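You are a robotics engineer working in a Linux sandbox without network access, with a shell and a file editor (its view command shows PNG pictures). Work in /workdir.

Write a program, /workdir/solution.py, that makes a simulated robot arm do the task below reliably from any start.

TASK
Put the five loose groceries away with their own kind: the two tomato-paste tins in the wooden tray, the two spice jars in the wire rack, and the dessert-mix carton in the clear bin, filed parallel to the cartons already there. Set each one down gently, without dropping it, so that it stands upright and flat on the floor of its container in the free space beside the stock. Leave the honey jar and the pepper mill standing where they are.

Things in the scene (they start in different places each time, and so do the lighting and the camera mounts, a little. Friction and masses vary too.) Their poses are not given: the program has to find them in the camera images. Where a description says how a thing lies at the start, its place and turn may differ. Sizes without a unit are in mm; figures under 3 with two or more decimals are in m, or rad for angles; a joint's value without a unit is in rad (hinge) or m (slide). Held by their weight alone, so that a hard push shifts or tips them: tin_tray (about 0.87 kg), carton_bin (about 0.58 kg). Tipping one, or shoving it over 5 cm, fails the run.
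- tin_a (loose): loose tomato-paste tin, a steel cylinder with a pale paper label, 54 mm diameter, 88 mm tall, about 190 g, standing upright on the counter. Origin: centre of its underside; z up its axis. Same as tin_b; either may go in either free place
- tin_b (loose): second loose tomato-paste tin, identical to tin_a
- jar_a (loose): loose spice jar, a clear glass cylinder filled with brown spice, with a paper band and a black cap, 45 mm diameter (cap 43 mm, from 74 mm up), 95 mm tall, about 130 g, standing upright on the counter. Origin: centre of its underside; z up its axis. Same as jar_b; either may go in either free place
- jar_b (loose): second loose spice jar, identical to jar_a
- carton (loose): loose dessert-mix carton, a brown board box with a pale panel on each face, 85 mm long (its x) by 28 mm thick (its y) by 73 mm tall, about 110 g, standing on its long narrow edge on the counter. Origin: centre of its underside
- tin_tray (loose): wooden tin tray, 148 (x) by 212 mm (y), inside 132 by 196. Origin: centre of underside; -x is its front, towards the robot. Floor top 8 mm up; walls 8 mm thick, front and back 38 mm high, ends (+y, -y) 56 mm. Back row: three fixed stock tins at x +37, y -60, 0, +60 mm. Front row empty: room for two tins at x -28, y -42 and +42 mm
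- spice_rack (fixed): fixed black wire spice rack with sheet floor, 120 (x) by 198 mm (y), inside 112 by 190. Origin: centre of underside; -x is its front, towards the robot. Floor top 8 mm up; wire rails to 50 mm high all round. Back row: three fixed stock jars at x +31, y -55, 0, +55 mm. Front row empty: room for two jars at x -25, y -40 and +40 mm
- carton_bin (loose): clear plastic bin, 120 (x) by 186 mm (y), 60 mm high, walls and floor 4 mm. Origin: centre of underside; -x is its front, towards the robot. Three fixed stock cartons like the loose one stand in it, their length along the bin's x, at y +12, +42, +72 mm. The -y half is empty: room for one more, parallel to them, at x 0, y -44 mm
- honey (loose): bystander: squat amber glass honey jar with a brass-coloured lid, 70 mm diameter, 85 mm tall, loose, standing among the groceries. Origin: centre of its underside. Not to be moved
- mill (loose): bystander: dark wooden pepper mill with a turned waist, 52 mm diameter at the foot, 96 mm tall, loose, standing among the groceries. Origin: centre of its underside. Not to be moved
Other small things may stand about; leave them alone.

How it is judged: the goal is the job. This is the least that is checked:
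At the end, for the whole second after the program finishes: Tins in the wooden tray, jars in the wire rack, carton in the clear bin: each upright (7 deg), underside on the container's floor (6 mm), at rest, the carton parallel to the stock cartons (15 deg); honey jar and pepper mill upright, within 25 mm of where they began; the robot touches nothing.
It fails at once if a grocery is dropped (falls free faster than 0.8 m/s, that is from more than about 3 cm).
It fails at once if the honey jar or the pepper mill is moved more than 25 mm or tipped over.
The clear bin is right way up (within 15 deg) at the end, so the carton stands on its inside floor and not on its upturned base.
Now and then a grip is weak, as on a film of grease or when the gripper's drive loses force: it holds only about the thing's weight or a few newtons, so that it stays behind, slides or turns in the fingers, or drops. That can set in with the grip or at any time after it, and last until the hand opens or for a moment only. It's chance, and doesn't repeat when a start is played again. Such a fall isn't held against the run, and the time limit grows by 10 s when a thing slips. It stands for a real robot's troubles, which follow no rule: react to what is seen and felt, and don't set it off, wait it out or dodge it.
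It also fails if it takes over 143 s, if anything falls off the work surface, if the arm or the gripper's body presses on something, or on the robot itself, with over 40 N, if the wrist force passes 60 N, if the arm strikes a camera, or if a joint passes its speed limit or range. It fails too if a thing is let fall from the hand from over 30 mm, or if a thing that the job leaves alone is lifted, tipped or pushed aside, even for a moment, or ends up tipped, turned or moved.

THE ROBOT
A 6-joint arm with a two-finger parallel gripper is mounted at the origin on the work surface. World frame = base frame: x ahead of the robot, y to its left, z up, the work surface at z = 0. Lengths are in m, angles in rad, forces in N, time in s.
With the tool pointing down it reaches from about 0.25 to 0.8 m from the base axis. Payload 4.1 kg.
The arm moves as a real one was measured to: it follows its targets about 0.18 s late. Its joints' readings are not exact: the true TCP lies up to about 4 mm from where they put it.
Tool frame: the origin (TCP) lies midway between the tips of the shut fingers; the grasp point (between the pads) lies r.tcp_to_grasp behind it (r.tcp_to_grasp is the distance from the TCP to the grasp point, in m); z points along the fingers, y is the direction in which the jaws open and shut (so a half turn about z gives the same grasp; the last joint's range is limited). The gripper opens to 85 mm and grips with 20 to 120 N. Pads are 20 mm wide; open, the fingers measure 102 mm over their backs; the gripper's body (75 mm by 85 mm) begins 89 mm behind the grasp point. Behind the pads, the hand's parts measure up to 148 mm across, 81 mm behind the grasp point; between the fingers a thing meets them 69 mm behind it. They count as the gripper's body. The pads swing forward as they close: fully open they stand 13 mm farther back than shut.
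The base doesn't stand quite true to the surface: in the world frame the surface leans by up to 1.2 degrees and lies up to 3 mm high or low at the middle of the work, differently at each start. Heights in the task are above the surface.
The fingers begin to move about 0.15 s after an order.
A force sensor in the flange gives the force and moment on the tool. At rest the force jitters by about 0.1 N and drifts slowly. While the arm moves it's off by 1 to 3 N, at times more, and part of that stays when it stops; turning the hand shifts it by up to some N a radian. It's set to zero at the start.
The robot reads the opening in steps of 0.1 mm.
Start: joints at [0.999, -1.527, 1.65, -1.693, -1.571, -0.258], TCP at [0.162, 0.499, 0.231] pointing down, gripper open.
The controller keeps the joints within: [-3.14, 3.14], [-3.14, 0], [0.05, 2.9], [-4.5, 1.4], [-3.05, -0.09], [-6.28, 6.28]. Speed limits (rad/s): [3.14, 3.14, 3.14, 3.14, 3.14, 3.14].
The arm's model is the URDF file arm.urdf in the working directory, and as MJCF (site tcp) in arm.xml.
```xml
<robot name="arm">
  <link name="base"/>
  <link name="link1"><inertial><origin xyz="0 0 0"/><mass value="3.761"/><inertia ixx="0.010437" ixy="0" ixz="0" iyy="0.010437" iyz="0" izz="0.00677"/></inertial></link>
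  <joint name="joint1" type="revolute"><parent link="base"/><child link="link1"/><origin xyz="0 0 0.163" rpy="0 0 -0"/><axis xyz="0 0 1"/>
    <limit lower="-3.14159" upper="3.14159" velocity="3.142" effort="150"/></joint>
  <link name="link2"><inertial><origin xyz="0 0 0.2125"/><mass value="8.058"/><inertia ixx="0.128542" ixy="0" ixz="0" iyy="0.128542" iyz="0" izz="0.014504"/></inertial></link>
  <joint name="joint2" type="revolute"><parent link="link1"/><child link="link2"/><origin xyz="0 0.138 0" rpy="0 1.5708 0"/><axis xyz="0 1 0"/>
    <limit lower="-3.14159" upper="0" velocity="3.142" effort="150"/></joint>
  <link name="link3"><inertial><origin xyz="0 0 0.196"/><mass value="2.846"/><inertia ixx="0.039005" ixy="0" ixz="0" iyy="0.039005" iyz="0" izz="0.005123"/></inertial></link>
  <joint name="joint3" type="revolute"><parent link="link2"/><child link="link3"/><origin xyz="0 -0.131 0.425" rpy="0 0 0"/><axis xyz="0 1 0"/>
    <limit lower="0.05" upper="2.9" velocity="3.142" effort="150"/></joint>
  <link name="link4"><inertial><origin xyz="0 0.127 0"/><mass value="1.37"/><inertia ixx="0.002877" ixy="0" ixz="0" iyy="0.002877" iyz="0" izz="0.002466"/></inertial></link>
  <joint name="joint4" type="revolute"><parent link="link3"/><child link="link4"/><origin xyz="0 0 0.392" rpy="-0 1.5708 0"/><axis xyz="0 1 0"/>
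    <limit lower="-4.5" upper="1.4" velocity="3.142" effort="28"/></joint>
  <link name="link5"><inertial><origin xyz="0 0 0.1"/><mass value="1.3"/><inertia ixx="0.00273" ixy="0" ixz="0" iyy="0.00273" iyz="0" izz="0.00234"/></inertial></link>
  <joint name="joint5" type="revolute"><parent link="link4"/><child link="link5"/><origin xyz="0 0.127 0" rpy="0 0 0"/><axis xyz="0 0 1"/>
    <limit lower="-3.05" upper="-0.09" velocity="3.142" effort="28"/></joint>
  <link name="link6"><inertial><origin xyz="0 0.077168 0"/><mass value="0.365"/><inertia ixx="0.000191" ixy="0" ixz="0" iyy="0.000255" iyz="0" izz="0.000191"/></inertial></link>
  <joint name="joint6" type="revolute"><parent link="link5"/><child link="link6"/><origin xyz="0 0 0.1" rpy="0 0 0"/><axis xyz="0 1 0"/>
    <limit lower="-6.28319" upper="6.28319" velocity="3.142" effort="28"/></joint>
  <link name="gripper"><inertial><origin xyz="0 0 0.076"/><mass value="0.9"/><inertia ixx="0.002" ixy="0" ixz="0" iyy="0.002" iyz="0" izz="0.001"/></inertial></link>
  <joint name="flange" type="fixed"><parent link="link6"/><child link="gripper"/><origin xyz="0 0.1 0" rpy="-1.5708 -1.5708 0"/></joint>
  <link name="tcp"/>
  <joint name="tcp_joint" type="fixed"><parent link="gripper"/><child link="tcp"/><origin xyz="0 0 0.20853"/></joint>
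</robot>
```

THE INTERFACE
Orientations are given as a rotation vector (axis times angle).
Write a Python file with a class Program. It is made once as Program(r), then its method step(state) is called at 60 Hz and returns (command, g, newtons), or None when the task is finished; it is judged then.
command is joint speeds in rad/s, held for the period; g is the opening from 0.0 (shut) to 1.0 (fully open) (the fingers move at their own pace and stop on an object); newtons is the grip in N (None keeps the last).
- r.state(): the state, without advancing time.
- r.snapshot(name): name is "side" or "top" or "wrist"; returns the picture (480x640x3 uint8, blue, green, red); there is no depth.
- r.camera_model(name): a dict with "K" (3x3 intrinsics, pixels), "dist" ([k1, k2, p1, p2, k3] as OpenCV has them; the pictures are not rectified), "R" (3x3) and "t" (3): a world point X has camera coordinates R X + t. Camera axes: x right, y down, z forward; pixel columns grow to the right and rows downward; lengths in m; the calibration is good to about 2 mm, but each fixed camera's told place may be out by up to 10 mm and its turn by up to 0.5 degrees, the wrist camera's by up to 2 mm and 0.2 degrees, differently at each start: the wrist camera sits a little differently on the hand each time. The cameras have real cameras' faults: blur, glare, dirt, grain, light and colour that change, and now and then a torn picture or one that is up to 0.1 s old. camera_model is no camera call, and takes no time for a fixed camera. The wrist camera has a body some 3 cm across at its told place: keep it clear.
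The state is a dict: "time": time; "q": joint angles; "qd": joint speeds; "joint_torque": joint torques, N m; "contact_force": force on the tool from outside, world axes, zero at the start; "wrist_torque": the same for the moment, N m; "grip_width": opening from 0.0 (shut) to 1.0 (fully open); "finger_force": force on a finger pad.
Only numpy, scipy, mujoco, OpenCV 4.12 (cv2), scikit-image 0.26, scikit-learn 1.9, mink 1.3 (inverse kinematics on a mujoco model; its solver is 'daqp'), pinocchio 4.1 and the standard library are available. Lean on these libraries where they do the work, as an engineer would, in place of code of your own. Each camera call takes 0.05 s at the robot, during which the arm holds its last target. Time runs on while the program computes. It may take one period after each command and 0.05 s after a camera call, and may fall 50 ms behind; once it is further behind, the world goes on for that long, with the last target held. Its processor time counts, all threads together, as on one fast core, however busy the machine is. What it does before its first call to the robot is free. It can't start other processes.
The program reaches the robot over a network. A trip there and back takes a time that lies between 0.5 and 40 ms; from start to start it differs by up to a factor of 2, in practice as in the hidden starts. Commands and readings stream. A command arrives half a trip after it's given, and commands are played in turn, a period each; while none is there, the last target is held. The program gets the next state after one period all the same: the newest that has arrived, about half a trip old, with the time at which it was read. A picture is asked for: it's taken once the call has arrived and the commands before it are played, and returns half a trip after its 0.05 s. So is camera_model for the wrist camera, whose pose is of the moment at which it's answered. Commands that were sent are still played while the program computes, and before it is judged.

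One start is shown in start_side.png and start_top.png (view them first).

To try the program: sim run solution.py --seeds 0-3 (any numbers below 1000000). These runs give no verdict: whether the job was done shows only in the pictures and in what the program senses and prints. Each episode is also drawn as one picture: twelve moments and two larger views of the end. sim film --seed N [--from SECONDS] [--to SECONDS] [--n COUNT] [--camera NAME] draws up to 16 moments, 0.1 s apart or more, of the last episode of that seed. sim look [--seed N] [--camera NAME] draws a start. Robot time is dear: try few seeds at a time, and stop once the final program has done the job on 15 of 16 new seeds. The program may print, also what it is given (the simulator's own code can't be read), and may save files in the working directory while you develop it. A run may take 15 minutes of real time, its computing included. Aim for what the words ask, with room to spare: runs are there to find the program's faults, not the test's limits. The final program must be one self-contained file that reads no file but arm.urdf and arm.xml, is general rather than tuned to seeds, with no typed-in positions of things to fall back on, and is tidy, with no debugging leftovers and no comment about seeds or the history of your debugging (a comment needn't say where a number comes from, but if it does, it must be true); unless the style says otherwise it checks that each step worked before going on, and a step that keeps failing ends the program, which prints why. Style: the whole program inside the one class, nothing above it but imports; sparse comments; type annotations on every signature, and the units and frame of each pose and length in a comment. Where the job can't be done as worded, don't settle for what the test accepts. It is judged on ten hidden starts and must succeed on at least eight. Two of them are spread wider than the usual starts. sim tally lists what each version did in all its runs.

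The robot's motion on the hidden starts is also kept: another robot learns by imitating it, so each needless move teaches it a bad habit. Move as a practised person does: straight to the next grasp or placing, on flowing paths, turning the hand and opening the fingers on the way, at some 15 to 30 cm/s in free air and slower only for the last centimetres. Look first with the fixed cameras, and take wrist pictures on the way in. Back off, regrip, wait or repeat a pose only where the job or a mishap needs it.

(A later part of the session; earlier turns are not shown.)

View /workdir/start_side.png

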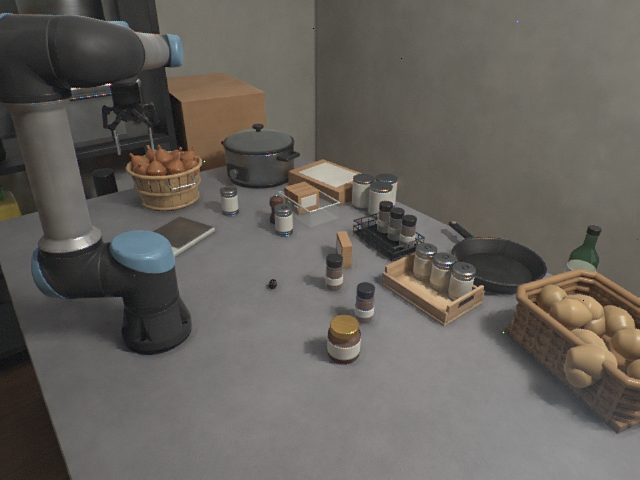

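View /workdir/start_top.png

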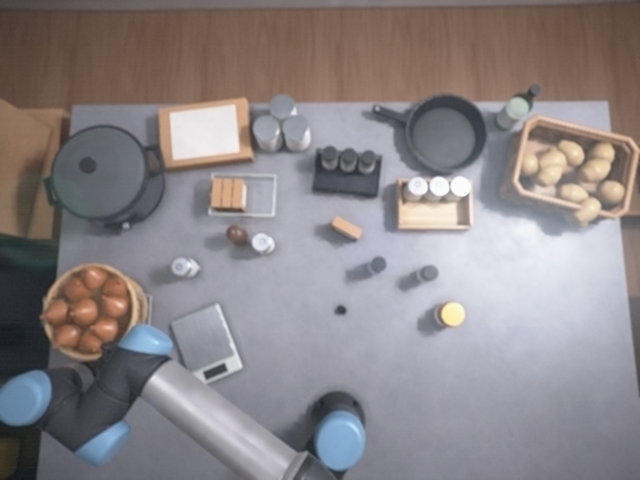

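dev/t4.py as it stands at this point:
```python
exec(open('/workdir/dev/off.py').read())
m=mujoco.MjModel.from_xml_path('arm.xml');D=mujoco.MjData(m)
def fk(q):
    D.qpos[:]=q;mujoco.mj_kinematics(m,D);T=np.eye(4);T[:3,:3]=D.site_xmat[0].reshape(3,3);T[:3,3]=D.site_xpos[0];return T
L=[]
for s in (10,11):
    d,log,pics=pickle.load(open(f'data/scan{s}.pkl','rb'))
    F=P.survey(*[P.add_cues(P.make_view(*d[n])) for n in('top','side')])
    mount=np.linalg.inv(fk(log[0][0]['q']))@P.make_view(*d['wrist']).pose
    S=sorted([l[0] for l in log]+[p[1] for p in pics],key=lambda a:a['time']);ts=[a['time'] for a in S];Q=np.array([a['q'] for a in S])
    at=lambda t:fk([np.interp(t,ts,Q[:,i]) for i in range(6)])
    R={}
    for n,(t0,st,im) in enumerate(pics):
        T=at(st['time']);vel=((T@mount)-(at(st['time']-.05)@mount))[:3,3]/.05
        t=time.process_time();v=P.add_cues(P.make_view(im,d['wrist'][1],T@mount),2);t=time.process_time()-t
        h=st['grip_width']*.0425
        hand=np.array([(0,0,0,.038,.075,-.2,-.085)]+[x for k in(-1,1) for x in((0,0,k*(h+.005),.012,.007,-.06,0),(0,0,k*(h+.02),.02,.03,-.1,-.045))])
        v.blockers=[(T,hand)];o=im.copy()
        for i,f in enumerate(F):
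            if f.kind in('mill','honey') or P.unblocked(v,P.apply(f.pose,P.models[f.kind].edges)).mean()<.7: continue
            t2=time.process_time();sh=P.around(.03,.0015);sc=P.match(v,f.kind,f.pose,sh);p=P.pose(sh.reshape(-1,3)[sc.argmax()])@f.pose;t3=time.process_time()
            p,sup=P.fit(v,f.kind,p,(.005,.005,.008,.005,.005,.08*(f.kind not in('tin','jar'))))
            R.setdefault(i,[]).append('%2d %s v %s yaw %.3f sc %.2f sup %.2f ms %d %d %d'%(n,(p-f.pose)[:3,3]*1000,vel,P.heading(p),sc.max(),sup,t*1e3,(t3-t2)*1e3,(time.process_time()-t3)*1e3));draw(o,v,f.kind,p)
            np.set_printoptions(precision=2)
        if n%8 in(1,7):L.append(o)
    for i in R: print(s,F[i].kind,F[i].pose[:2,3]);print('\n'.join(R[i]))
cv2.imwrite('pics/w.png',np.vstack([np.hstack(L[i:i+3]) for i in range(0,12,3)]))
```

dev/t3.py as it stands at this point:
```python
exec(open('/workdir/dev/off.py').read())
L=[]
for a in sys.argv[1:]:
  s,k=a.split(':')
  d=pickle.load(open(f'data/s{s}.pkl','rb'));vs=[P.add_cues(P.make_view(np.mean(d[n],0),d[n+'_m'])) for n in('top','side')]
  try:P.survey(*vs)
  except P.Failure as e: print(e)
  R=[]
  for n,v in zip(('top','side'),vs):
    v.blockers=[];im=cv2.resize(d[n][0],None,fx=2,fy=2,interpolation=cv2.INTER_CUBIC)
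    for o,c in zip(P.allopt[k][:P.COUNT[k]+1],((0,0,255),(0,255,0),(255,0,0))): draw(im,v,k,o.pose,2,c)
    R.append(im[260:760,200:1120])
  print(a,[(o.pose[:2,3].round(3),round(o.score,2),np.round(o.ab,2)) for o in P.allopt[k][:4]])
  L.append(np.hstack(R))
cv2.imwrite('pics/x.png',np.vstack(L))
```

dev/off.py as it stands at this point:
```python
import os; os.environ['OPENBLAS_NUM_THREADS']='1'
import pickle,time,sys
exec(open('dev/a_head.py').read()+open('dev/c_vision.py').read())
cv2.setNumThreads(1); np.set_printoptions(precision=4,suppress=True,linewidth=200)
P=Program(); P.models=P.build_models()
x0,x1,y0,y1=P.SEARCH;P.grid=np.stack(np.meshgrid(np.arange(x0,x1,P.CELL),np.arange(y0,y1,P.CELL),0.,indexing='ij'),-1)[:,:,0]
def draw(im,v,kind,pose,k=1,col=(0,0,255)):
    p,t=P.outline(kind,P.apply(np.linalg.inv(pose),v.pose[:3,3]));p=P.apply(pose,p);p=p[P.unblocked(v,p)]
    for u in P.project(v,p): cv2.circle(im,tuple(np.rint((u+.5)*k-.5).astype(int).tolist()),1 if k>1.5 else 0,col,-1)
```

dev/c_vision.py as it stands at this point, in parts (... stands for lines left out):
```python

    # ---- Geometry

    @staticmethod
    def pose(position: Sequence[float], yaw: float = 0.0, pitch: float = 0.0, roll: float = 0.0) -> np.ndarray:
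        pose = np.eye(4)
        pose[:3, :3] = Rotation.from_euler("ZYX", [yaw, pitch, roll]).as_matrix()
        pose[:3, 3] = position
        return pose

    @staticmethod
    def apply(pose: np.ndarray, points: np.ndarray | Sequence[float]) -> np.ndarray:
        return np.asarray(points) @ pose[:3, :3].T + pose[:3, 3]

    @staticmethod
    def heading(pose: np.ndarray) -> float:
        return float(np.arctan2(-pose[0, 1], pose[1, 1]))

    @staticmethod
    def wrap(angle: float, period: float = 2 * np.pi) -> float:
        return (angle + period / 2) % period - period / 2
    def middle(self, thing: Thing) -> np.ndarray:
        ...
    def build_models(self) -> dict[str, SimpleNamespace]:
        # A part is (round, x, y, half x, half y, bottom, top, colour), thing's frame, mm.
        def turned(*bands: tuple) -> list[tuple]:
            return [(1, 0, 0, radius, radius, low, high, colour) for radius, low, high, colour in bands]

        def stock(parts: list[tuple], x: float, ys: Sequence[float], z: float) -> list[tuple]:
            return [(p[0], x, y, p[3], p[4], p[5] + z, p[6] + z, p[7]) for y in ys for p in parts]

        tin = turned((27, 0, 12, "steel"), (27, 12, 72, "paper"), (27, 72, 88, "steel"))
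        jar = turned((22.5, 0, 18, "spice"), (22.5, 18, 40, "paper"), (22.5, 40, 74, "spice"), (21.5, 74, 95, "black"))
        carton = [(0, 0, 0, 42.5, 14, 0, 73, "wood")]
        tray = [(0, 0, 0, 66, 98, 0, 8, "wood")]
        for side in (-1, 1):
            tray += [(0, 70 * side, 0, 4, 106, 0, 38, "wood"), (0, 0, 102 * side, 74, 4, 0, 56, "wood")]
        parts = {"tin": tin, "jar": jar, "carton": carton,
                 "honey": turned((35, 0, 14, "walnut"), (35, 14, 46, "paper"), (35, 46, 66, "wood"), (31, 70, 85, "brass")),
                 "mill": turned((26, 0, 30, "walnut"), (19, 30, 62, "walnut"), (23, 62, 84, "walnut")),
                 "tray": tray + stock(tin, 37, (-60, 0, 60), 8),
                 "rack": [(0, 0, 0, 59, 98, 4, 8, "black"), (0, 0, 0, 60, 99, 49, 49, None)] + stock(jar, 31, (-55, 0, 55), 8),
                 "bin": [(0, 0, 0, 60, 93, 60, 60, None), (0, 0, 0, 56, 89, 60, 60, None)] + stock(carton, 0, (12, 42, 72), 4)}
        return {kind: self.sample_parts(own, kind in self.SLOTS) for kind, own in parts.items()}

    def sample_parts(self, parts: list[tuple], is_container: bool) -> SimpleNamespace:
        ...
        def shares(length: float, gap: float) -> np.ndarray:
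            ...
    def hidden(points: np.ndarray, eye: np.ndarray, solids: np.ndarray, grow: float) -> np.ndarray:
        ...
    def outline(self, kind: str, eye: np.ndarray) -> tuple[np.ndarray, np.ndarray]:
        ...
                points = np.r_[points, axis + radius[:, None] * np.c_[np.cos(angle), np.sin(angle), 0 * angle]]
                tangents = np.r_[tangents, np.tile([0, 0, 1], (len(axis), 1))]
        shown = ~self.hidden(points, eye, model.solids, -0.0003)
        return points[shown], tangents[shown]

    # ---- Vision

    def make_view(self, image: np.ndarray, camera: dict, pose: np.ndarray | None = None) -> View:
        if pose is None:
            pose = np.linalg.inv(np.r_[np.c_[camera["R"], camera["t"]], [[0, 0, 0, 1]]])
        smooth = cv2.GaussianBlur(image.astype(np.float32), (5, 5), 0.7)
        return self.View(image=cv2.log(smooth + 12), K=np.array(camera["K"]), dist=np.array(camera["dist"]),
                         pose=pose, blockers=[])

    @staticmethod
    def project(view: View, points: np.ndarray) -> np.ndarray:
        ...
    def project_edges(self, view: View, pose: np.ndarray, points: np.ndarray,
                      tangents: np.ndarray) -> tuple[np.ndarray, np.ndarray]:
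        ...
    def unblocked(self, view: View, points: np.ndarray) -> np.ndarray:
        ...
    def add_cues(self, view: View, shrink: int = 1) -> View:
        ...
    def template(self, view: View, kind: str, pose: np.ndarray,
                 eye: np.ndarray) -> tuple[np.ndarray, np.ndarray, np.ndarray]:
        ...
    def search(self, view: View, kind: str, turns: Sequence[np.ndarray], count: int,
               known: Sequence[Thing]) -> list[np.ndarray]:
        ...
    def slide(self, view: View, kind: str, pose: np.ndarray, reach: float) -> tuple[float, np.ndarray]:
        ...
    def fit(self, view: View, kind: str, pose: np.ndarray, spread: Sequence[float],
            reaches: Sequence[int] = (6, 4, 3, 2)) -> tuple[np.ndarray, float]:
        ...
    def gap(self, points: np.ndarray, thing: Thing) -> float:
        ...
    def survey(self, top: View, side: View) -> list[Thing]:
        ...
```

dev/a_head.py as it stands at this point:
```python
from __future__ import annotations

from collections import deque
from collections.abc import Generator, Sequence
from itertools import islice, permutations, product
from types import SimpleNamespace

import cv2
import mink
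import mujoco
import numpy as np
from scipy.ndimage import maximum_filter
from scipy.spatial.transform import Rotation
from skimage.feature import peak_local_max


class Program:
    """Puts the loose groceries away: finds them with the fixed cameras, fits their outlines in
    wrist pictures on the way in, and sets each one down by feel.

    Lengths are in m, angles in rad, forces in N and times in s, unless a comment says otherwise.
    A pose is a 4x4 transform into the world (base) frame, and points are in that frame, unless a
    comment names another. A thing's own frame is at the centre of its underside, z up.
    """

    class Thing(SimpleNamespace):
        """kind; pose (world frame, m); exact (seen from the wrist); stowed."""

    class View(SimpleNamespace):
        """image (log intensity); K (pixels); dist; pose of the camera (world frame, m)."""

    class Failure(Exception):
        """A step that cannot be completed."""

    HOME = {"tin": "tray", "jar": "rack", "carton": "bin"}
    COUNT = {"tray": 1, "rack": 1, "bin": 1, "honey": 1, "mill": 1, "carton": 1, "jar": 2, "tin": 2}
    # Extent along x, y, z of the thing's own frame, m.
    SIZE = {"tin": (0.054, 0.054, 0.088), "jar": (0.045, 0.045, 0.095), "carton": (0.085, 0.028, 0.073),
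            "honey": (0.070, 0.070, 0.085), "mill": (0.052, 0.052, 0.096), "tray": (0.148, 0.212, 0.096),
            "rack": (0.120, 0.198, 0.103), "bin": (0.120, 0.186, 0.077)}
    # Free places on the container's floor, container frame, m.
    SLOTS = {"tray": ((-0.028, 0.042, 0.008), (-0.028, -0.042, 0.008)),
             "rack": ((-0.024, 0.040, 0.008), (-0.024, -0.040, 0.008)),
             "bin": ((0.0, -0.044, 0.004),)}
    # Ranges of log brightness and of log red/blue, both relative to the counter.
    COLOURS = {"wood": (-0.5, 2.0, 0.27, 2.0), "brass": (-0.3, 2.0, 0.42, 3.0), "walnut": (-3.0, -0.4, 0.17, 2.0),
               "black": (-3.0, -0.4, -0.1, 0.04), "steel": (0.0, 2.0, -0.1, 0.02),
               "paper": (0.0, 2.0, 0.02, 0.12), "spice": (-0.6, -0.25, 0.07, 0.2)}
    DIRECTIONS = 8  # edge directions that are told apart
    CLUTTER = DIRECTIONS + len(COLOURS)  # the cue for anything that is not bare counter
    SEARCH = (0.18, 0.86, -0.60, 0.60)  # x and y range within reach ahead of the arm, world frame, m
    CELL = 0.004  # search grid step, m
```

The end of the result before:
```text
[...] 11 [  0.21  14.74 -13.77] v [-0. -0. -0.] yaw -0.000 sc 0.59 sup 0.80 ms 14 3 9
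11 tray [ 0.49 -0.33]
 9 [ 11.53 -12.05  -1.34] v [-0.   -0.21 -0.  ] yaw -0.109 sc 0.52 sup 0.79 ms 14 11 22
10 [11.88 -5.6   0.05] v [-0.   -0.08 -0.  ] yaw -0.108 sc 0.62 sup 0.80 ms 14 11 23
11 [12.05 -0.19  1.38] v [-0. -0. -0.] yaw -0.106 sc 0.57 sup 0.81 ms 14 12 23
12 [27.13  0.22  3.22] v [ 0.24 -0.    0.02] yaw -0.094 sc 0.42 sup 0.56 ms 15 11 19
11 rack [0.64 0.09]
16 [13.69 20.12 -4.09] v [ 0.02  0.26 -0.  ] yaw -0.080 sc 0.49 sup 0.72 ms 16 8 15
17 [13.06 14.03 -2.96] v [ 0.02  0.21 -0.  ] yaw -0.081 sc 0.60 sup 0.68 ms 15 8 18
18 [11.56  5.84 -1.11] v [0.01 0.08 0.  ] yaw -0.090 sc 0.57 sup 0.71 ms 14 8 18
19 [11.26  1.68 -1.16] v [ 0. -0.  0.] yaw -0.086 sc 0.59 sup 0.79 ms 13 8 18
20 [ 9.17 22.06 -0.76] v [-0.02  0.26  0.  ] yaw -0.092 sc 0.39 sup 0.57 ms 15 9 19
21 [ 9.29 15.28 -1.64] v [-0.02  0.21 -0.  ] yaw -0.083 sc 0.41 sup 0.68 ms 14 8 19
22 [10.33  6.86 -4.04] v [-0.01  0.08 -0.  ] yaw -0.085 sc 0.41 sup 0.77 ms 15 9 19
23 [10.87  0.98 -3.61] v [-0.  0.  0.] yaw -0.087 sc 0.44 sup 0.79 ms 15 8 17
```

```bash
cd /workdir; cat > dev/t5.py <<'E'
exec(open('/workdir/dev/t4.py').read().split('L=[]')[0])
from scipy.optimize import minimize
obs={'tin':[],'jar':[]}
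for s in (10,11):
    d,log,pics=pickle.load(open(f'data/scan{s}.pkl','rb'))
    F=P.survey(*[P.add_cues(P.make_view(*d[n])) for n in('top','side')])
    mount=np.linalg.inv(fk(log[0][0]['q']))@P.make_view(*d['wrist']).pose
    S=sorted([l[0] for l in log]+[p[1] for p in pics],key=lambda a:a['time']);ts=[a['time'] for a in S];Q=np.array([a['q'] for a in S])
    at=lambda t:fk([np.interp(t,ts,Q[:,i]) for i in range(6)]);Vs=[]
    for n,(t0,st,im) in enumerate(pics):
        if n%4<2: continue
        T=at(st['time']-.062);v=P.add_cues(P.make_view(im,d['wrist'][1],T@mount),2);h=st['grip_width']*.0425;v.raw=im
        v.blockers=[(T,np.array([(0,0,0,.038,.075,-.2,-.085)]+[x for k in(-1,1) for x in((0,0,k*(h+.005),.012,.007,-.06,0),(0,0,k*(h+.02),.02,.03,-.1,-.045))]))];Vs.append(v)
    for f in F:
        if f.kind in obs:
            vs=[v for v in Vs if P.unblocked(v,P.apply(f.pose,P.models[f.kind].edges)).mean()>.85]
            if len(vs)<4: continue
            A=np.zeros((3,3));b=np.zeros(3)
            for v in vs:
                sh=P.around(.03,.0015);sc=P.match(v,f.kind,f.pose,sh);p=P.pose(sh.reshape(-1,3)[sc.argmax()])@f.pose
                p,_=P.fit(v,f.kind,p,(.005,.005,.008,0,0,0));c=v.pose[:3,3];u=P.apply(p,(0,0,P.SIZE[f.kind][2]))-c;u/=np.linalg.norm(u);M=np.eye(3)-np.outer(u,u);A+=M;b+=M@c
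            x=np.linalg.solve(A,b)-(0,0,P.SIZE[f.kind][2]);print(s,f.kind,len(vs),x)
            obs[f.kind]+=[(v,P.pose(x)) for v in vs]
rows=[]
for k in obs:
    r=P.SIZE[k][0]/2;H=P.SIZE[k][2];T=[];U=[]
    for v,p in obs[k]:
        e=v.pose[:3,3]-p[:3,3];a0=np.arctan2(e[1],e[0])
        if np.hypot(*e[:2])<.1: continue
        a,z=np.meshgrid(a0+np.linspace(-.8,.8,100),np.arange(.1,-.01,-.00025))
        im=cv2.remap(v.raw,P.project(v,P.apply(p,np.stack([r*np.cos(a),r*np.sin(a),z],-1).reshape(-1,3))).reshape(*a.shape,2).astype('f'),None,cv2.INTER_CUBIC);im[::40,:15]=(0,0,255)
        a,rr=np.meshgrid(a0+np.pi+np.linspace(-1.5,1.5,100),np.arange(.032,.017,-.0001))
        i2=cv2.remap(v.raw,P.project(v,P.apply(p,np.stack([rr*np.cos(a),rr*np.sin(a),H+0*a],-1).reshape(-1,3))).reshape(*a.shape,2).astype('f'),None,cv2.INTER_CUBIC);i2[::50,:15]=(0,255,0)
        T.append(np.vstack([im,i2]))
    T=(T+[T[0]*0]*14)[:14];rows.append(np.hstack(T))
cv2.imwrite('pics/x.png',np.vstack(rows))
E
python3 dev/t5.py
```

View /workdir/pics/x.png

```text
10 jar 6 [ 0.5453 -0.0935 -0.0003]
10 tin 4 [0.4508 0.1192 0.0005]
11 jar 4 [ 0.4305 -0.0941 -0.0032]
11 tin 4 [0.4836 0.0568 0.0036]
```

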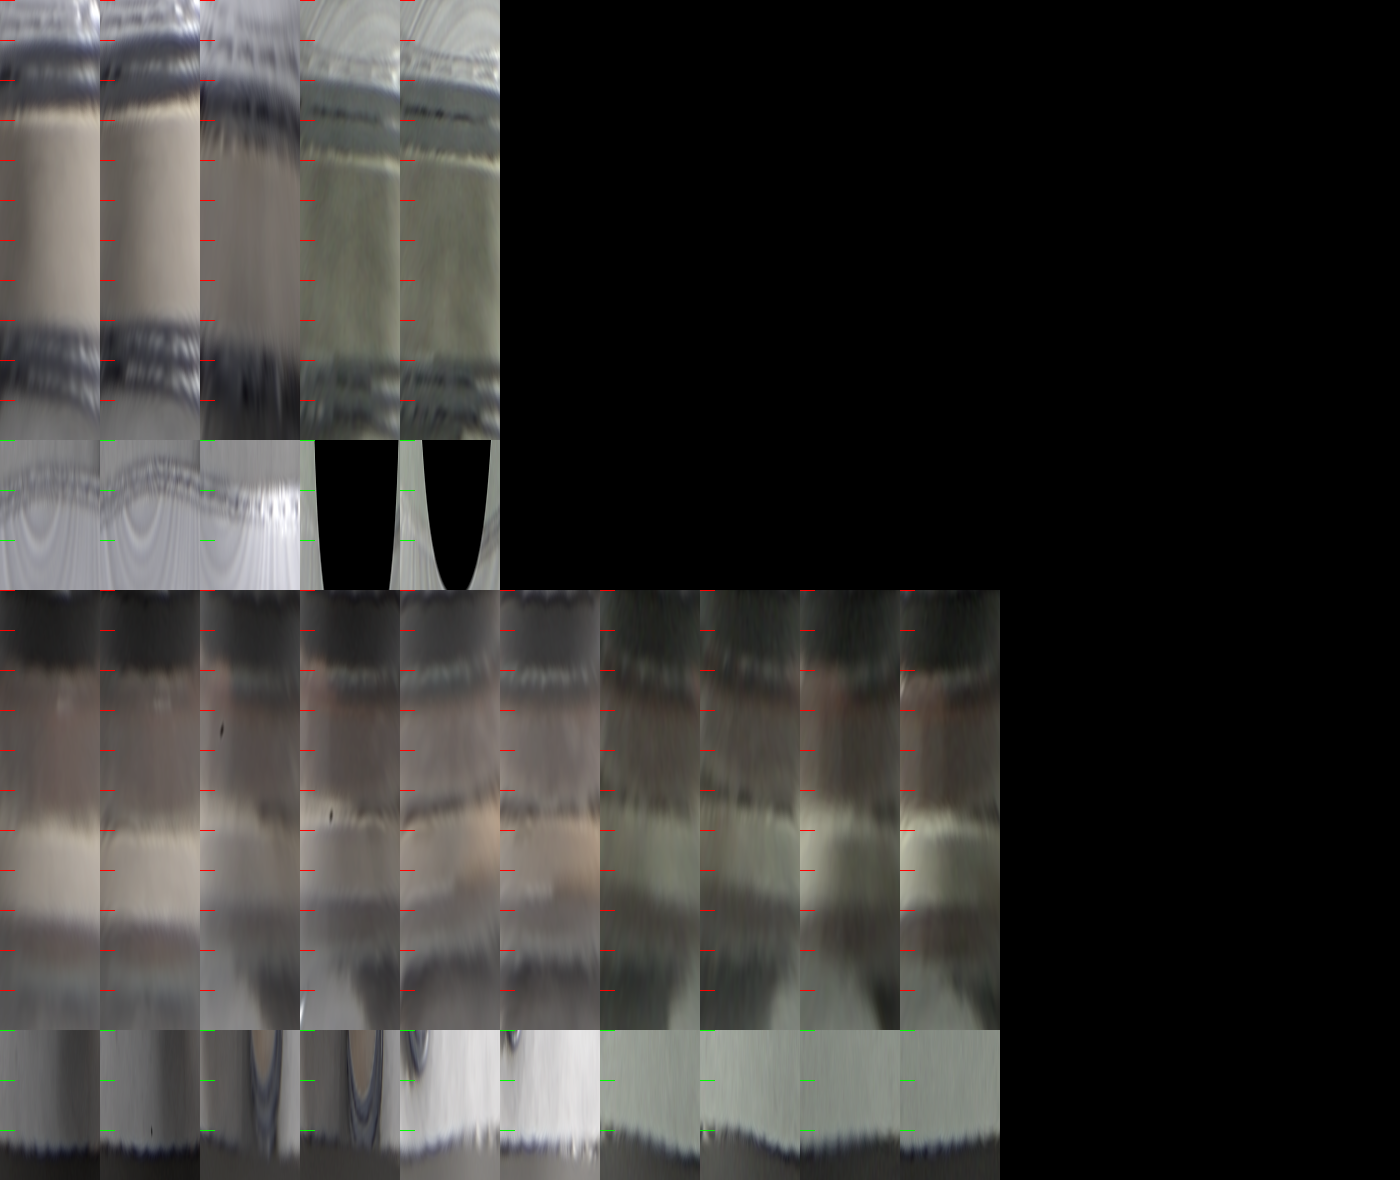

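```bash
cd /workdir; sed -i 's/(22.5, 0, 18, "spice"), (22.5, 18, 40, "paper"), (22.5, 40, 74, "spice"), (21.5, 74, 95, "black")/(21.5, 0, 18, "spice"), (22, 18, 41, "paper"), (21.5, 41, 74, "spice"), (20.5, 74, 95, "black")/; s/(27, 0, 12, "steel"), (27, 12, 72, "paper"), (27, 72, 88/(27, 0, 14, "steel"), (27, 14, 70, "paper"), (27, 70, 88/' dev/c_vision.py
sed -i 's/"jar": 2, "tin": 2/"tin": 2, "jar": 2/' dev/a_head.py
cat > dev/b_init.py <<'E'

    PERIOD = 1 / 60
    PICTURE_AGE = 0.062  # s by which a picture precedes the state read right after it
    OPENING = 0.085  # m between the open pads
    GRIP = 40.0
    DEPTH = 0.046  # m from a thing's top down to the TCP in a grasp
    CLEAR = 0.132  # m above the counter at which a load's underside passes over everything
    CRUISE, DESCENT, CREEP = 0.27, 0.15, 0.025  # m/s
    TURN = 1.3  # rad/s
    RAMP = 0.45  # s in which one stroke blends into the next

    def __init__(self, r: Any) -> None:
        cv2.setNumThreads(1)
        self.r = r
        self.models = self.build_models()
        x0, x1, y0, y1 = self.SEARCH
        self.grid = np.stack(np.broadcast_arrays(np.arange(x0, x1, self.CELL)[:, None], np.arange(y0, y1, self.CELL), 0.0), -1)
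        arm = mujoco.MjModel.from_xml_path("arm.xml")
        self.commanded, self.measured = mink.Configuration(arm), mink.Configuration(arm)
        self.task = mink.FrameTask("tcp", "site", position_cost=1.0, orientation_cost=0.3)
        self.limits = [mink.ConfigurationLimit(arm), mink.VelocityLimit(arm, {f"joint{i}": 2.4 for i in range(1, 7)})]

        self.state = r.state()
        self.history = deque([self.state], maxlen=40)
        self.commanded.update(self.state["q"])
        self.tool = self.forward(self.state["q"])
        self.cameras = {name: r.camera_model(name) for name in ("top", "side", "wrist")}
        self.mount = np.linalg.inv(self.tool) @ self.camera_pose(self.cameras["wrist"])  # tool frame, m

        # An aim is the TCP's x, y, z (world frame, m) and the hand's yaw and pitch from straight down (rad).
        self.goal = np.r_[self.tool[:3, 3], np.arctan2(self.tool[1, 0], self.tool[0, 0]), 0.0]
        self.aim = self.goal.copy()
        self.strokes: list[tuple[float, float, float, np.ndarray]] = []
        self.clock = self.queue_end = 0.0
        self.jaws = self.OPENING  # ordered opening, m
        self.things: list[Program.Thing] = []
        self.held: Program.Thing | None = None
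        self.in_hand = np.eye(4)  # pose of the held thing, tool frame, m
        self.heights: list[tuple[float, float, float, float]] = []  # counter x, y, z and its doubt, world frame, m
        self.plane = np.zeros(3)
        self.job = self.run()

    def step(self, state: dict) -> tuple[np.ndarray, float, float] | None:
        self.state, self.tool = state, self.forward(state["q"])
        self.history.append(state)
        try:
            next(self.job)
        except StopIteration:
            return None
        except self.Failure as failure:
            print(f"Stopped: {failure}.")
            return None
        return self.advance(), float(np.clip(self.jaws / self.OPENING, 0, 1)), self.GRIP
E
python3 - <<'E'
s=open('dev/c_vision.py').read()
s=s.replace('''    def make_view(self, image: np.ndarray, camera: dict, pose: np.ndarray | None = None) -> View:
        if pose is None:
            pose = np.linalg.inv(np.r_[np.c_[camera["R"], camera["t"]], [[0, 0, 0, 1]]])
''','''    @staticmethod
    def camera_pose(camera: dict) -> np.ndarray:
        return np.linalg.inv(np.r_[np.c_[camera["R"], camera["t"]], [[0, 0, 0, 1]]])

    def make_view(self, image: np.ndarray, camera: dict, pose: np.ndarray | None = None) -> View:
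''').replace("pose=pose, blockers=[])","pose=self.camera_pose(camera) if pose is None else pose, blockers=[])")
open('dev/c_vision.py','w').write(s)
s=open('dev/a_head.py').read().replace("from types import SimpleNamespace\n","from types import SimpleNamespace\nfrom typing import Any\n")
s=s.replace('''    HOME =''','''    class Mishap(Exception):
        """A step that went wrong and may be tried again."""

    HOME =''')
open('dev/a_head.py','w').write(s)
E
cat > dev/d_motion.py <<'E'

    def fixed_views(self) -> tuple[View, View]:
        """The median of three pictures is rid of tears and of much of the grain."""
        views = []
        for name in ("top", "side"):
            a, b, c = (self.r.snapshot(name) for _ in range(3))
            median = np.maximum(np.minimum(a, b), np.minimum(np.maximum(a, b), c))
            views.append(self.add_cues(self.make_view(median, self.cameras[name])))
        return views[0], views[1]

    def wrist_view(self) -> Generator[None, None, View]:
        """Takes a picture in passing; the work is spread over periods so that the arm keeps moving."""
        image = self.r.snapshot("wrist")
        states = [*self.history, self.r.state()]
        times, joints = [s["time"] for s in states], np.array([s["q"] for s in states])
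        tool = self.forward([np.interp(times[-1] - self.PICTURE_AGE, times, joint) for joint in joints.T])
        half = self.width() / 2
        hand = [(0, 0, 0, 0.038, 0.075, -0.200, -0.108), (0, 0, 0, 0.020, half + 0.032, -0.108, -0.088)]  # tool frame, m
        hand += [(0, 0, side * (half + 0.005), 0.012, 0.006, -0.090, 0.0) for side in (-1, 1)]
        view = self.add_cues(self.make_view(image, self.cameras["wrist"], tool @ self.mount), 2)
        view.blockers, view.tool = [(tool, np.array(hand))], tool
        yield
        return view

    def counter(self, point: np.ndarray) -> float:
        """Height of the counter under a point (world frame, m)."""
        return float(self.plane @ (point[0] - 0.5, point[1], 1))

    def note_height(self, point: np.ndarray, doubt: float) -> None:
        self.heights.append((*point, doubt))
        x, y, z, doubts = np.array(self.heights).T
        rows = np.r_[np.c_[x - 0.5, y, np.ones_like(x)] / doubts[:, None], np.diag([1 / 0.01, 1 / 0.01, 1 / 0.003])]
        self.plane = np.linalg.lstsq(rows, np.r_[z / doubts, 0, 0, 0], rcond=None)[0]

    def measure(self, view: View, thing: Thing) -> Generator[None, None, bool]:
        """Corrects a thing's pose from a wrist view, and by as much those not yet seen from the wrist."""
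        view = self.View(**vars(view))
        view.blockers = view.blockers + [
            (view.tool @ self.in_hand if t is self.held else t.pose, self.models[t.kind].solids) for t in self.things
            if t is self.held or (t is not thing and t.kind not in self.SLOTS and self.gap(self.middle(t), thing) < 0.06)]
        shifts = self.around(0.030, 0.0015)
        score = self.match(view, thing.kind, thing.pose, shifts)
        yield
        length, width, _ = self.SIZE[thing.kind]
        pose = self.pose(shifts.reshape(-1, 3)[score.argmax()]) @ thing.pose
        pose, support = self.fit(view, thing.kind, pose, (0.005, 0.005, 0.002, 0, 0, 0.08 * (length != width)))
        self.dbg("measure", view, thing, pose, score.max(), support) #DEV
        yield
        if score.max() < 0.2 or support < 0.45:
            return False
        self.note_height(pose[:3, 3], 0.006 if length == width else 0.003)
        # The counter tells the distance better than the thing's apparent size does.
        ray = self.apply(pose, (0, 0, 0.07)) - view.pose[:3, 3]
        pose[:3, 3] += ray * (self.counter(pose[:3, 3]) - pose[2, 3]) / ray[2]
        if not thing.exact:
            first = not any(t.exact for t in self.things)
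            shift = pose[:3, 3] - thing.pose[:3, 3]
            for other in self.things:
                if not other.exact:
                    share = 1 if first else np.exp(-np.sum((other.pose[:3, 3] - pose[:3, 3]) ** 2) / 0.3 ** 2)
                    other.pose[:3, 3] += share * shift
                    other.pose[2, 3] = self.counter(other.pose[:3, 3])
        thing.pose, thing.exact = pose, True
        return True

    # ---- Motion

    def forward(self, joints: Sequence[float]) -> np.ndarray:
        self.measured.update(np.array(joints))
        return self.measured.get_transform_frame_to_world("tcp", "site").as_matrix()

    def tool_pose(self, aim: np.ndarray) -> np.ndarray:
        return self.pose(aim[:3], aim[3], aim[4], np.pi)

    def width(self) -> float:
        return self.state["grip_width"] * self.OPENING

    def advance(self) -> np.ndarray:
        """Joint speeds for this period. The path is a sum of overlapping strokes, so its corners are round."""
        def run_up(time: float, ramp: float) -> float:
            u = min(max(time / ramp, 0), 1)
            return ramp * (u ** 3 - u ** 4 / 2) + max(time - ramp, 0)

        self.clock += self.PERIOD
        self.strokes = [s for s in self.strokes if self.clock < sum(s[:3])]
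        self.aim = self.goal.copy()
        for start, duration, ramp, change in self.strokes:
            time = self.clock - start
            self.aim -= change * (1 - (run_up(time, ramp) - run_up(time - duration, ramp)) / duration)
        self.task.set_target(mink.SE3.from_matrix(self.tool_pose(self.aim)))
        speeds = mink.solve_ik(self.commanded, [self.task], self.PERIOD, "daqp", damping=1e-6, limits=self.limits)
        self.commanded.integrate_inplace(speeds, self.PERIOD)
        return speeds

    def glide(self, aim: np.ndarray, speed: float) -> None:
        """Queues a straight stroke after those under way."""
        change = aim - self.goal
        duration = max(np.linalg.norm(change[:3]) / speed, np.linalg.norm(change[3:]) / self.TURN, 1e-3)
        start = max(self.clock, self.queue_end)
        self.strokes.append((start, duration, self.RAMP, change))
        self.goal, self.queue_end = aim.copy(), start + duration

    def glide_to_height(self, z: float, speed: float) -> None:
        self.glide(np.r_[self.goal[:2], z, self.goal[3:]], speed)

    def steer(self, aim: np.ndarray) -> None:
        """Bends the path under way so that it ends above or below the aim."""
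        change = (aim - self.goal) * (1, 1, 0, 1, 1)
        duration = max(np.linalg.norm(change[:3]) / self.DESCENT, np.linalg.norm(change[3:]) / self.TURN, 0.05)
        self.strokes.append((self.clock, duration, 0.3, change))
        self.goal = self.goal + change

    def halt(self) -> None:
        """Stops on contact by taking back the lead that the target has over the arm."""
        self.goal = np.r_[self.tool[:3, 3], self.aim[3:]]
        duration = max(np.linalg.norm(self.goal - self.aim) / 0.4, 0.02)
        self.strokes, self.queue_end = [(self.clock, duration, 0.02, self.goal - self.aim)], self.clock

    def push(self) -> np.ndarray:
        """Recent change of the force on the tool (world axes, N), which leaves out the sensor's drift."""
        forces = np.array([s["contact_force"] for s in self.history])
        return forces[-2:].mean(0) - np.median(forces, axis=0)

    def until(self, done: Callable[[], bool], limit: float = 8.0) -> Generator[None, None, bool]:
        """Lets the arm move until done, or for a time limit, feeling for knocks and for a lost load."""
        end = self.clock + limit
        while not done():
            if self.clock >= end:
                return False
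            yield
            if self.held and self.width() < self.held.girth - 0.008:
                raise self.Mishap("it slipped out of the fingers")
            if np.linalg.norm(self.push()) > 14 and not done():
                self.halt()
                raise self.Mishap("the hand met something")
        return True

    def pause(self, time: float) -> Generator[None, None, None]:
        for _ in range(round(time / self.PERIOD)):
            yield

    def arrive(self, tolerance: float) -> Generator[None, None, None]:
        if not (yield from self.until(lambda: self.clock > self.queue_end
                                      and np.linalg.norm(self.tool[:3, 3] - self.goal[:3]) < tolerance)):
            raise self.Mishap("the arm did not reach its target")
E
cat > dev/e_task.py <<'E'

    # ---- The job

    def container(self, thing: Thing) -> Thing:
        return next(t for t in self.things if t.kind == self.HOME[thing.kind])

    def finger_room(self, aim: np.ndarray, opening: float, others: Sequence[Thing]) -> float:
        """Least distance (m) from the open fingers to other things."""
        half = opening / 2
        section = [(half, -0.005), (half + 0.009, -0.005), (half + 0.009, -0.04), (half + 0.014, -0.075), (half + 0.032, -0.095)]
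        points = [(x, side * y, z) for x in (-0.011, 0, 0.011) for side in (-1, 1) for y, z in section]  # tool frame, m
        points = self.apply(self.tool_pose(aim), points)
        return min([self.gap(points, other) for other in others], default=1.0)

    def neighbours(self, thing: Thing) -> list[Thing]:
        return [t for t in self.things if t is not thing and self.gap(self.middle(thing), t) < 0.085]

    def grasp_aim(self, thing: Thing, yaw: float) -> np.ndarray:
        if thing.kind == "carton":
            yaw += self.wrap(self.heading(thing.pose) - yaw, np.pi)
        return np.r_[self.apply(thing.pose, (0, 0, self.SIZE[thing.kind][2] - self.DEPTH)), yaw, 0]

    def choose_grasp(self, thing: Thing) -> tuple[float, float]:
        """The yaw (rad) and opening (m) that keep the fingers clear with the least turning."""
        others, end = self.neighbours(thing), self.heading(self.container(thing).pose)
        yaws = {round(self.grasp_aim(thing, end + turn)[3], 4) for turn in np.radians(range(-90, 91, 10))}

        def cost(option: tuple[float, float]) -> float:
            yaw, play = option
            room = self.finger_room(self.grasp_aim(thing, yaw), self.SIZE[thing.kind][1] + play, others)
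            return abs(yaw - self.goal[3]) + 1.5 * abs(yaw - end) + 400 * max(0, 0.014 - room) - 150 * play

        yaw, play = min(product(yaws, (0.026, 0.016)), key=cost)
        return yaw, self.SIZE[thing.kind][1] + play

    def plan(self) -> list[Thing]:
        """Gives each grocery a place, and orders them for the shortest way round."""
        groceries = [t for t in self.things if t.kind in self.HOME]
        carton = next(t for t in groceries if t.kind == "carton")
        in_the_way = {i for i, t in enumerate(groceries)
                      if t is not carton and self.finger_room(self.grasp_aim(carton, 0), 0.054, [t]) < 0.012}
        starts = [t.pose[:2, 3].tolist() for t in groceries]
        places = [self.apply(self.container(t).pose, self.SLOTS[self.HOME[t.kind]])[:, :2].tolist() for t in groceries]
        tours = []
        for order, tin_slot, jar_slot in product(permutations(range(len(groceries))), (0, 1), (0, 1)):
            free, at, length, slots = {"tin": tin_slot, "jar": jar_slot, "carton": 0}, self.goal[:2], 0.0, []
            for n, i in enumerate(order):
                slots.append(free[groceries[i].kind])
                free[groceries[i].kind] ^= 1
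                length += dist(at, starts[i]) + dist(starts[i], places[i][slots[-1]])
                length += len(in_the_way & set(order[n:])) if groceries[i] is carton else 0
                at = places[i][slots[-1]]
            tours.append((length, order, slots))
        _, order, slots = min(tours)
        for i, slot in zip(order, slots):
            groceries[i].slot = self.SLOTS[self.HOME[groceries[i].kind]][slot]
        return [groceries[i] for i in order]

    def close_in(self, thing: Thing, target: Callable[[], np.ndarray], gate: float) -> Generator[None, None, None]:
        """Sinks to the gate (TCP height, m) while wrist pictures of a thing correct the target."""
        self.glide_to_height(gate, self.DESCENT)
        sure = any(t.exact and dist(t.pose[:2, 3], thing.pose[:2, 3]) < 0.25 for t in self.things)
        leads = [0.015, 0.008, 0.004, 0.002, 0.002]  # level distance left at each picture, m
        for lead in leads if sure else [0.065] + leads:
            yield from self.until(lambda: dist(self.tool[:2, 3], self.goal[:2]) < lead
                                  and abs(self.aim - self.goal)[3:].max() < 10 * lead)
            view = yield from self.wrist_view()
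            if self.held:
                self.check_load(view)
                yield
            if (yield from self.measure(view, thing)):
                surprise = dist(target()[:2], self.goal[:2])
                self.steer(target())
                if lead in leads and surprise < 0.006:
                    return
        raise self.Mishap(f"the wrist camera did not find the {thing.kind}")

    def check_load(self, view: View) -> None:
        pose, support = self.fit(view, self.held.kind, view.tool @ self.in_hand, (0.003, 0.003, 0.003, 0.01, 0.01, 0), (10, 6, 3))
        self.dbg("load", view, self.held, pose, 0, support) #DEV

    def pick(self, thing: Thing) -> Generator[None, None, None]:
        yaw, opening = self.choose_grasp(thing)
        over = self.grasp_aim(thing, yaw)
        gate = over[2] + self.DEPTH + 0.010
        over[2] = self.counter(over) + (0.160 if any(t.exact for t in self.things) else 0.185)
        self.glide(over, self.CRUISE)
        yield from self.until(lambda: self.tool[2, 3] > 0.115)
        self.jaws = opening
        yield from self.close_in(thing, lambda: self.grasp_aim(thing, yaw), gate)
        self.glide(self.grasp_aim(thing, yaw), self.DESCENT)
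        yield from self.arrive(0.006)
        yield from self.grip(thing, self.SIZE[thing.kind][1])

    def grip(self, thing: Thing, girth: float) -> Generator[None, None, None]:
        self.jaws = 0.0
        yield from self.pause(0.25)
        yield from self.until(lambda: self.width() < girth + 0.005
                              and abs(self.history[-5]["grip_width"] - self.state["grip_width"]) < 0.004, 1.2)
        self.dbg("grip", None, thing) #DEV
        if abs(self.width() - girth) > 0.005:
            raise self.Mishap("the fingers did not close on it")
        self.held, self.in_hand, thing.girth = thing, np.linalg.inv(self.tool) @ thing.pose, self.width()

    def place_aim(self, thing: Thing) -> np.ndarray:
        container = self.container(thing)
        aim = np.r_[0, 0, 0, self.heading(container.pose), 0]
        aim[:3] = self.apply(container.pose, thing.slot) - self.tool_pose(aim)[:3, :3] @ (self.in_hand[:3, 3] * (1, 0, 1))
        return aim

    def place(self, thing: Thing) -> Generator[None, None, None]:
        hang = self.in_hand[2, 3]
        self.glide_to_height(self.counter(self.goal) + self.CLEAR + hang, 0.22)
        over = self.place_aim(thing)
        over[2] = self.counter(over) + self.CLEAR + hang
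        self.glide(over, self.CRUISE)
        yield from self.close_in(self.container(thing), lambda: self.place_aim(thing), over[2] - 0.062)
        floor = self.place_aim(thing)[2]
        self.glide_to_height(floor + 0.011, self.DESCENT)
        self.glide_to_height(floor - 0.015, self.CREEP)
        yield from self.until(lambda: self.push()[2] > (3 if self.tool[2, 3] < floor + 0.012 else 7) or not self.strokes)
        self.halt()
        self.dbg("touch", None, thing, self.tool[2, 3] - floor) #DEV
        thing.pose = self.tool @ self.in_hand
        yield from self.release()
        thing.stowed = True

    def release(self) -> Generator[None, None, None]:
        self.held, self.jaws = None, min(self.width() + 0.015, self.OPENING)
        yield from self.pause(0.15)
        if not (yield from self.until(lambda: self.width() > self.jaws - 0.010, 1.5)):
            raise self.Failure("the fingers do not open")
        self.glide_to_height(self.counter(self.goal) + 0.140, 0.22)

    def run(self) -> Generator[None, None, None]:
        self.things = self.survey(*self.fixed_views())
        for thing in self.plan():
            yield from self.pick(thing)
            yield from self.place(thing)
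        yield from self.arrive(0.003)
E
cat > dev/z_dbg.py <<'E'


import pickle, time, traceback
Base = Program
class Program(Base):
    def __init__(self, r):
        self.log=[]; self.ev=[]; self.raw=[]
        np.set_printoptions(precision=1,suppress=True,linewidth=200)
        super().__init__(r)
    def make_view(self,image,camera,pose=None):
        v=super().make_view(image,camera,pose); v.raw=image
        if pose is None: self.raw.append((image,camera))
        return v
    def dbg(self,what,view,thing,pose=None,score=0,sup=0):
        t=self.state['time'];h='%.2f %s %s'%(t,what,thing.kind)
        if view is not None:
            ref=view.tool@self.in_hand if what=='load' else thing.pose
            d=np.linalg.inv(ref)@pose
            print(h,(pose-ref)[:3,3]*1e3,np.degrees(Rotation.from_matrix(d[:3,:3]).as_rotvec()),'z %.1f sc %.2f sup %.2f'%(pose[2,3]*1e3,score,sup))
            self.ev.append((t,what,thing.kind,view.raw,view.pose,list(view.blockers),pose.copy(),ref.copy()))
        else: print(h,'w %.1f ff %.1f'%(self.width()*1e3,self.state['finger_force']),'' if pose is None else np.array(pose)*1e3,self.push(),self.plane*1e3)
    def step(self,st):
        try: out=super().step(st)
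        except Exception: print(st['time'],traceback.format_exc()[-700:]); out=None
        self.log.append((st,self.aim.copy(),self.tool[:3,3].copy(),self.jaws,self.held is not None))
        if out is None:
            f='data/run_%d.pkl'%time.time_ns();end=[self.r.snapshot(n) for n in('top','side')]
            pickle.dump(dict(log=self.log,ev=self.ev,raw=self.raw,cams=self.cameras,end=end,things=[vars(t) for t in self.things]),open(f,'wb'));print(f)
        return out
E
cat > dev/go.sh <<'E'
cd /workdir; cat dev/[a-f]_*.py | grep -v '#DEV' > solution.py; cat dev/[a-f]_*.py dev/z_dbg.py $2 > dev/full.py
[ -z "$1" ] && exit
sim run dev/full.py --seeds $1 > run.log; cat run.log >> all.log; awk '/^seed/{s=$2; sub(":","",s)} /data\/run_/{print "mv "$1" data/r"s".pkl"}' run.log | sh; grep -v data/run_ run.log
E
time sh dev/go.sh 0-1
```

```text
seed 0: ran (2.83 s, 1.07 s of it while the program computed)
  peaks (forces smoothed over 0.04 s; joint_speed as a share of its limit): {'wrist_N': 0.02, 'joint_speed': 0.0}
  printed:
    0.0083 Traceback (most recent call last):
      File "/workdir/dev/full.py", line 754, in step
        try: out=super().step(st)
                 ~~~~~~~~~~~~^^^^
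      File "/workdir/dev/full.py", line 103, in step
        next(self.job)
        ~~~~^^^^^^^^^^
      File "/workdir/dev/full.py", line 728, in run
        for thing in self.plan():
                     ~~~~~~~~~^^
      File "/workdir/dev/full.py", line 641, in plan
        length += dist(at, starts[i]) + dist(starts[i], places[i][slots[-1]])
                  ^^^^
    NameError: name 'dist' is not defined. Did you mean: 'dict'?
    
seed 1: ran (2.89 s, 1.13 s of it while the program computed)
  peaks (forces smoothed over 0.04 s; joint_speed as a share of its limit): {'wrist_N': 0.02, 'joint_speed': 0.0}
  printed:
    0.0083 Traceback (most recent call last):
      File "/workdir/dev/full.py", line 754, in step
        try: out=super().step(st)
                 ~~~~~~~~~~~~^^^^
      File "/workdir/dev/full.py", line 103, in step
        next(self.job)
        ~~~~^^^^^^^^^^
      File "/workdir/dev/full.py", line 728, in run
        for thing in self.plan():
                     ~~~~~~~~~^^
      File "/workdir/dev/full.py", line 641, in plan
        length += dist(at, starts[i]) + dist(starts[i], places[i][slots[-1]])
                  ^^^^
    NameError: name 'dist' is not defined. Did you mean: 'dict'?
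    
2 run

real	0m24.873s
user	0m0.076s
sys	0m0.038s
```

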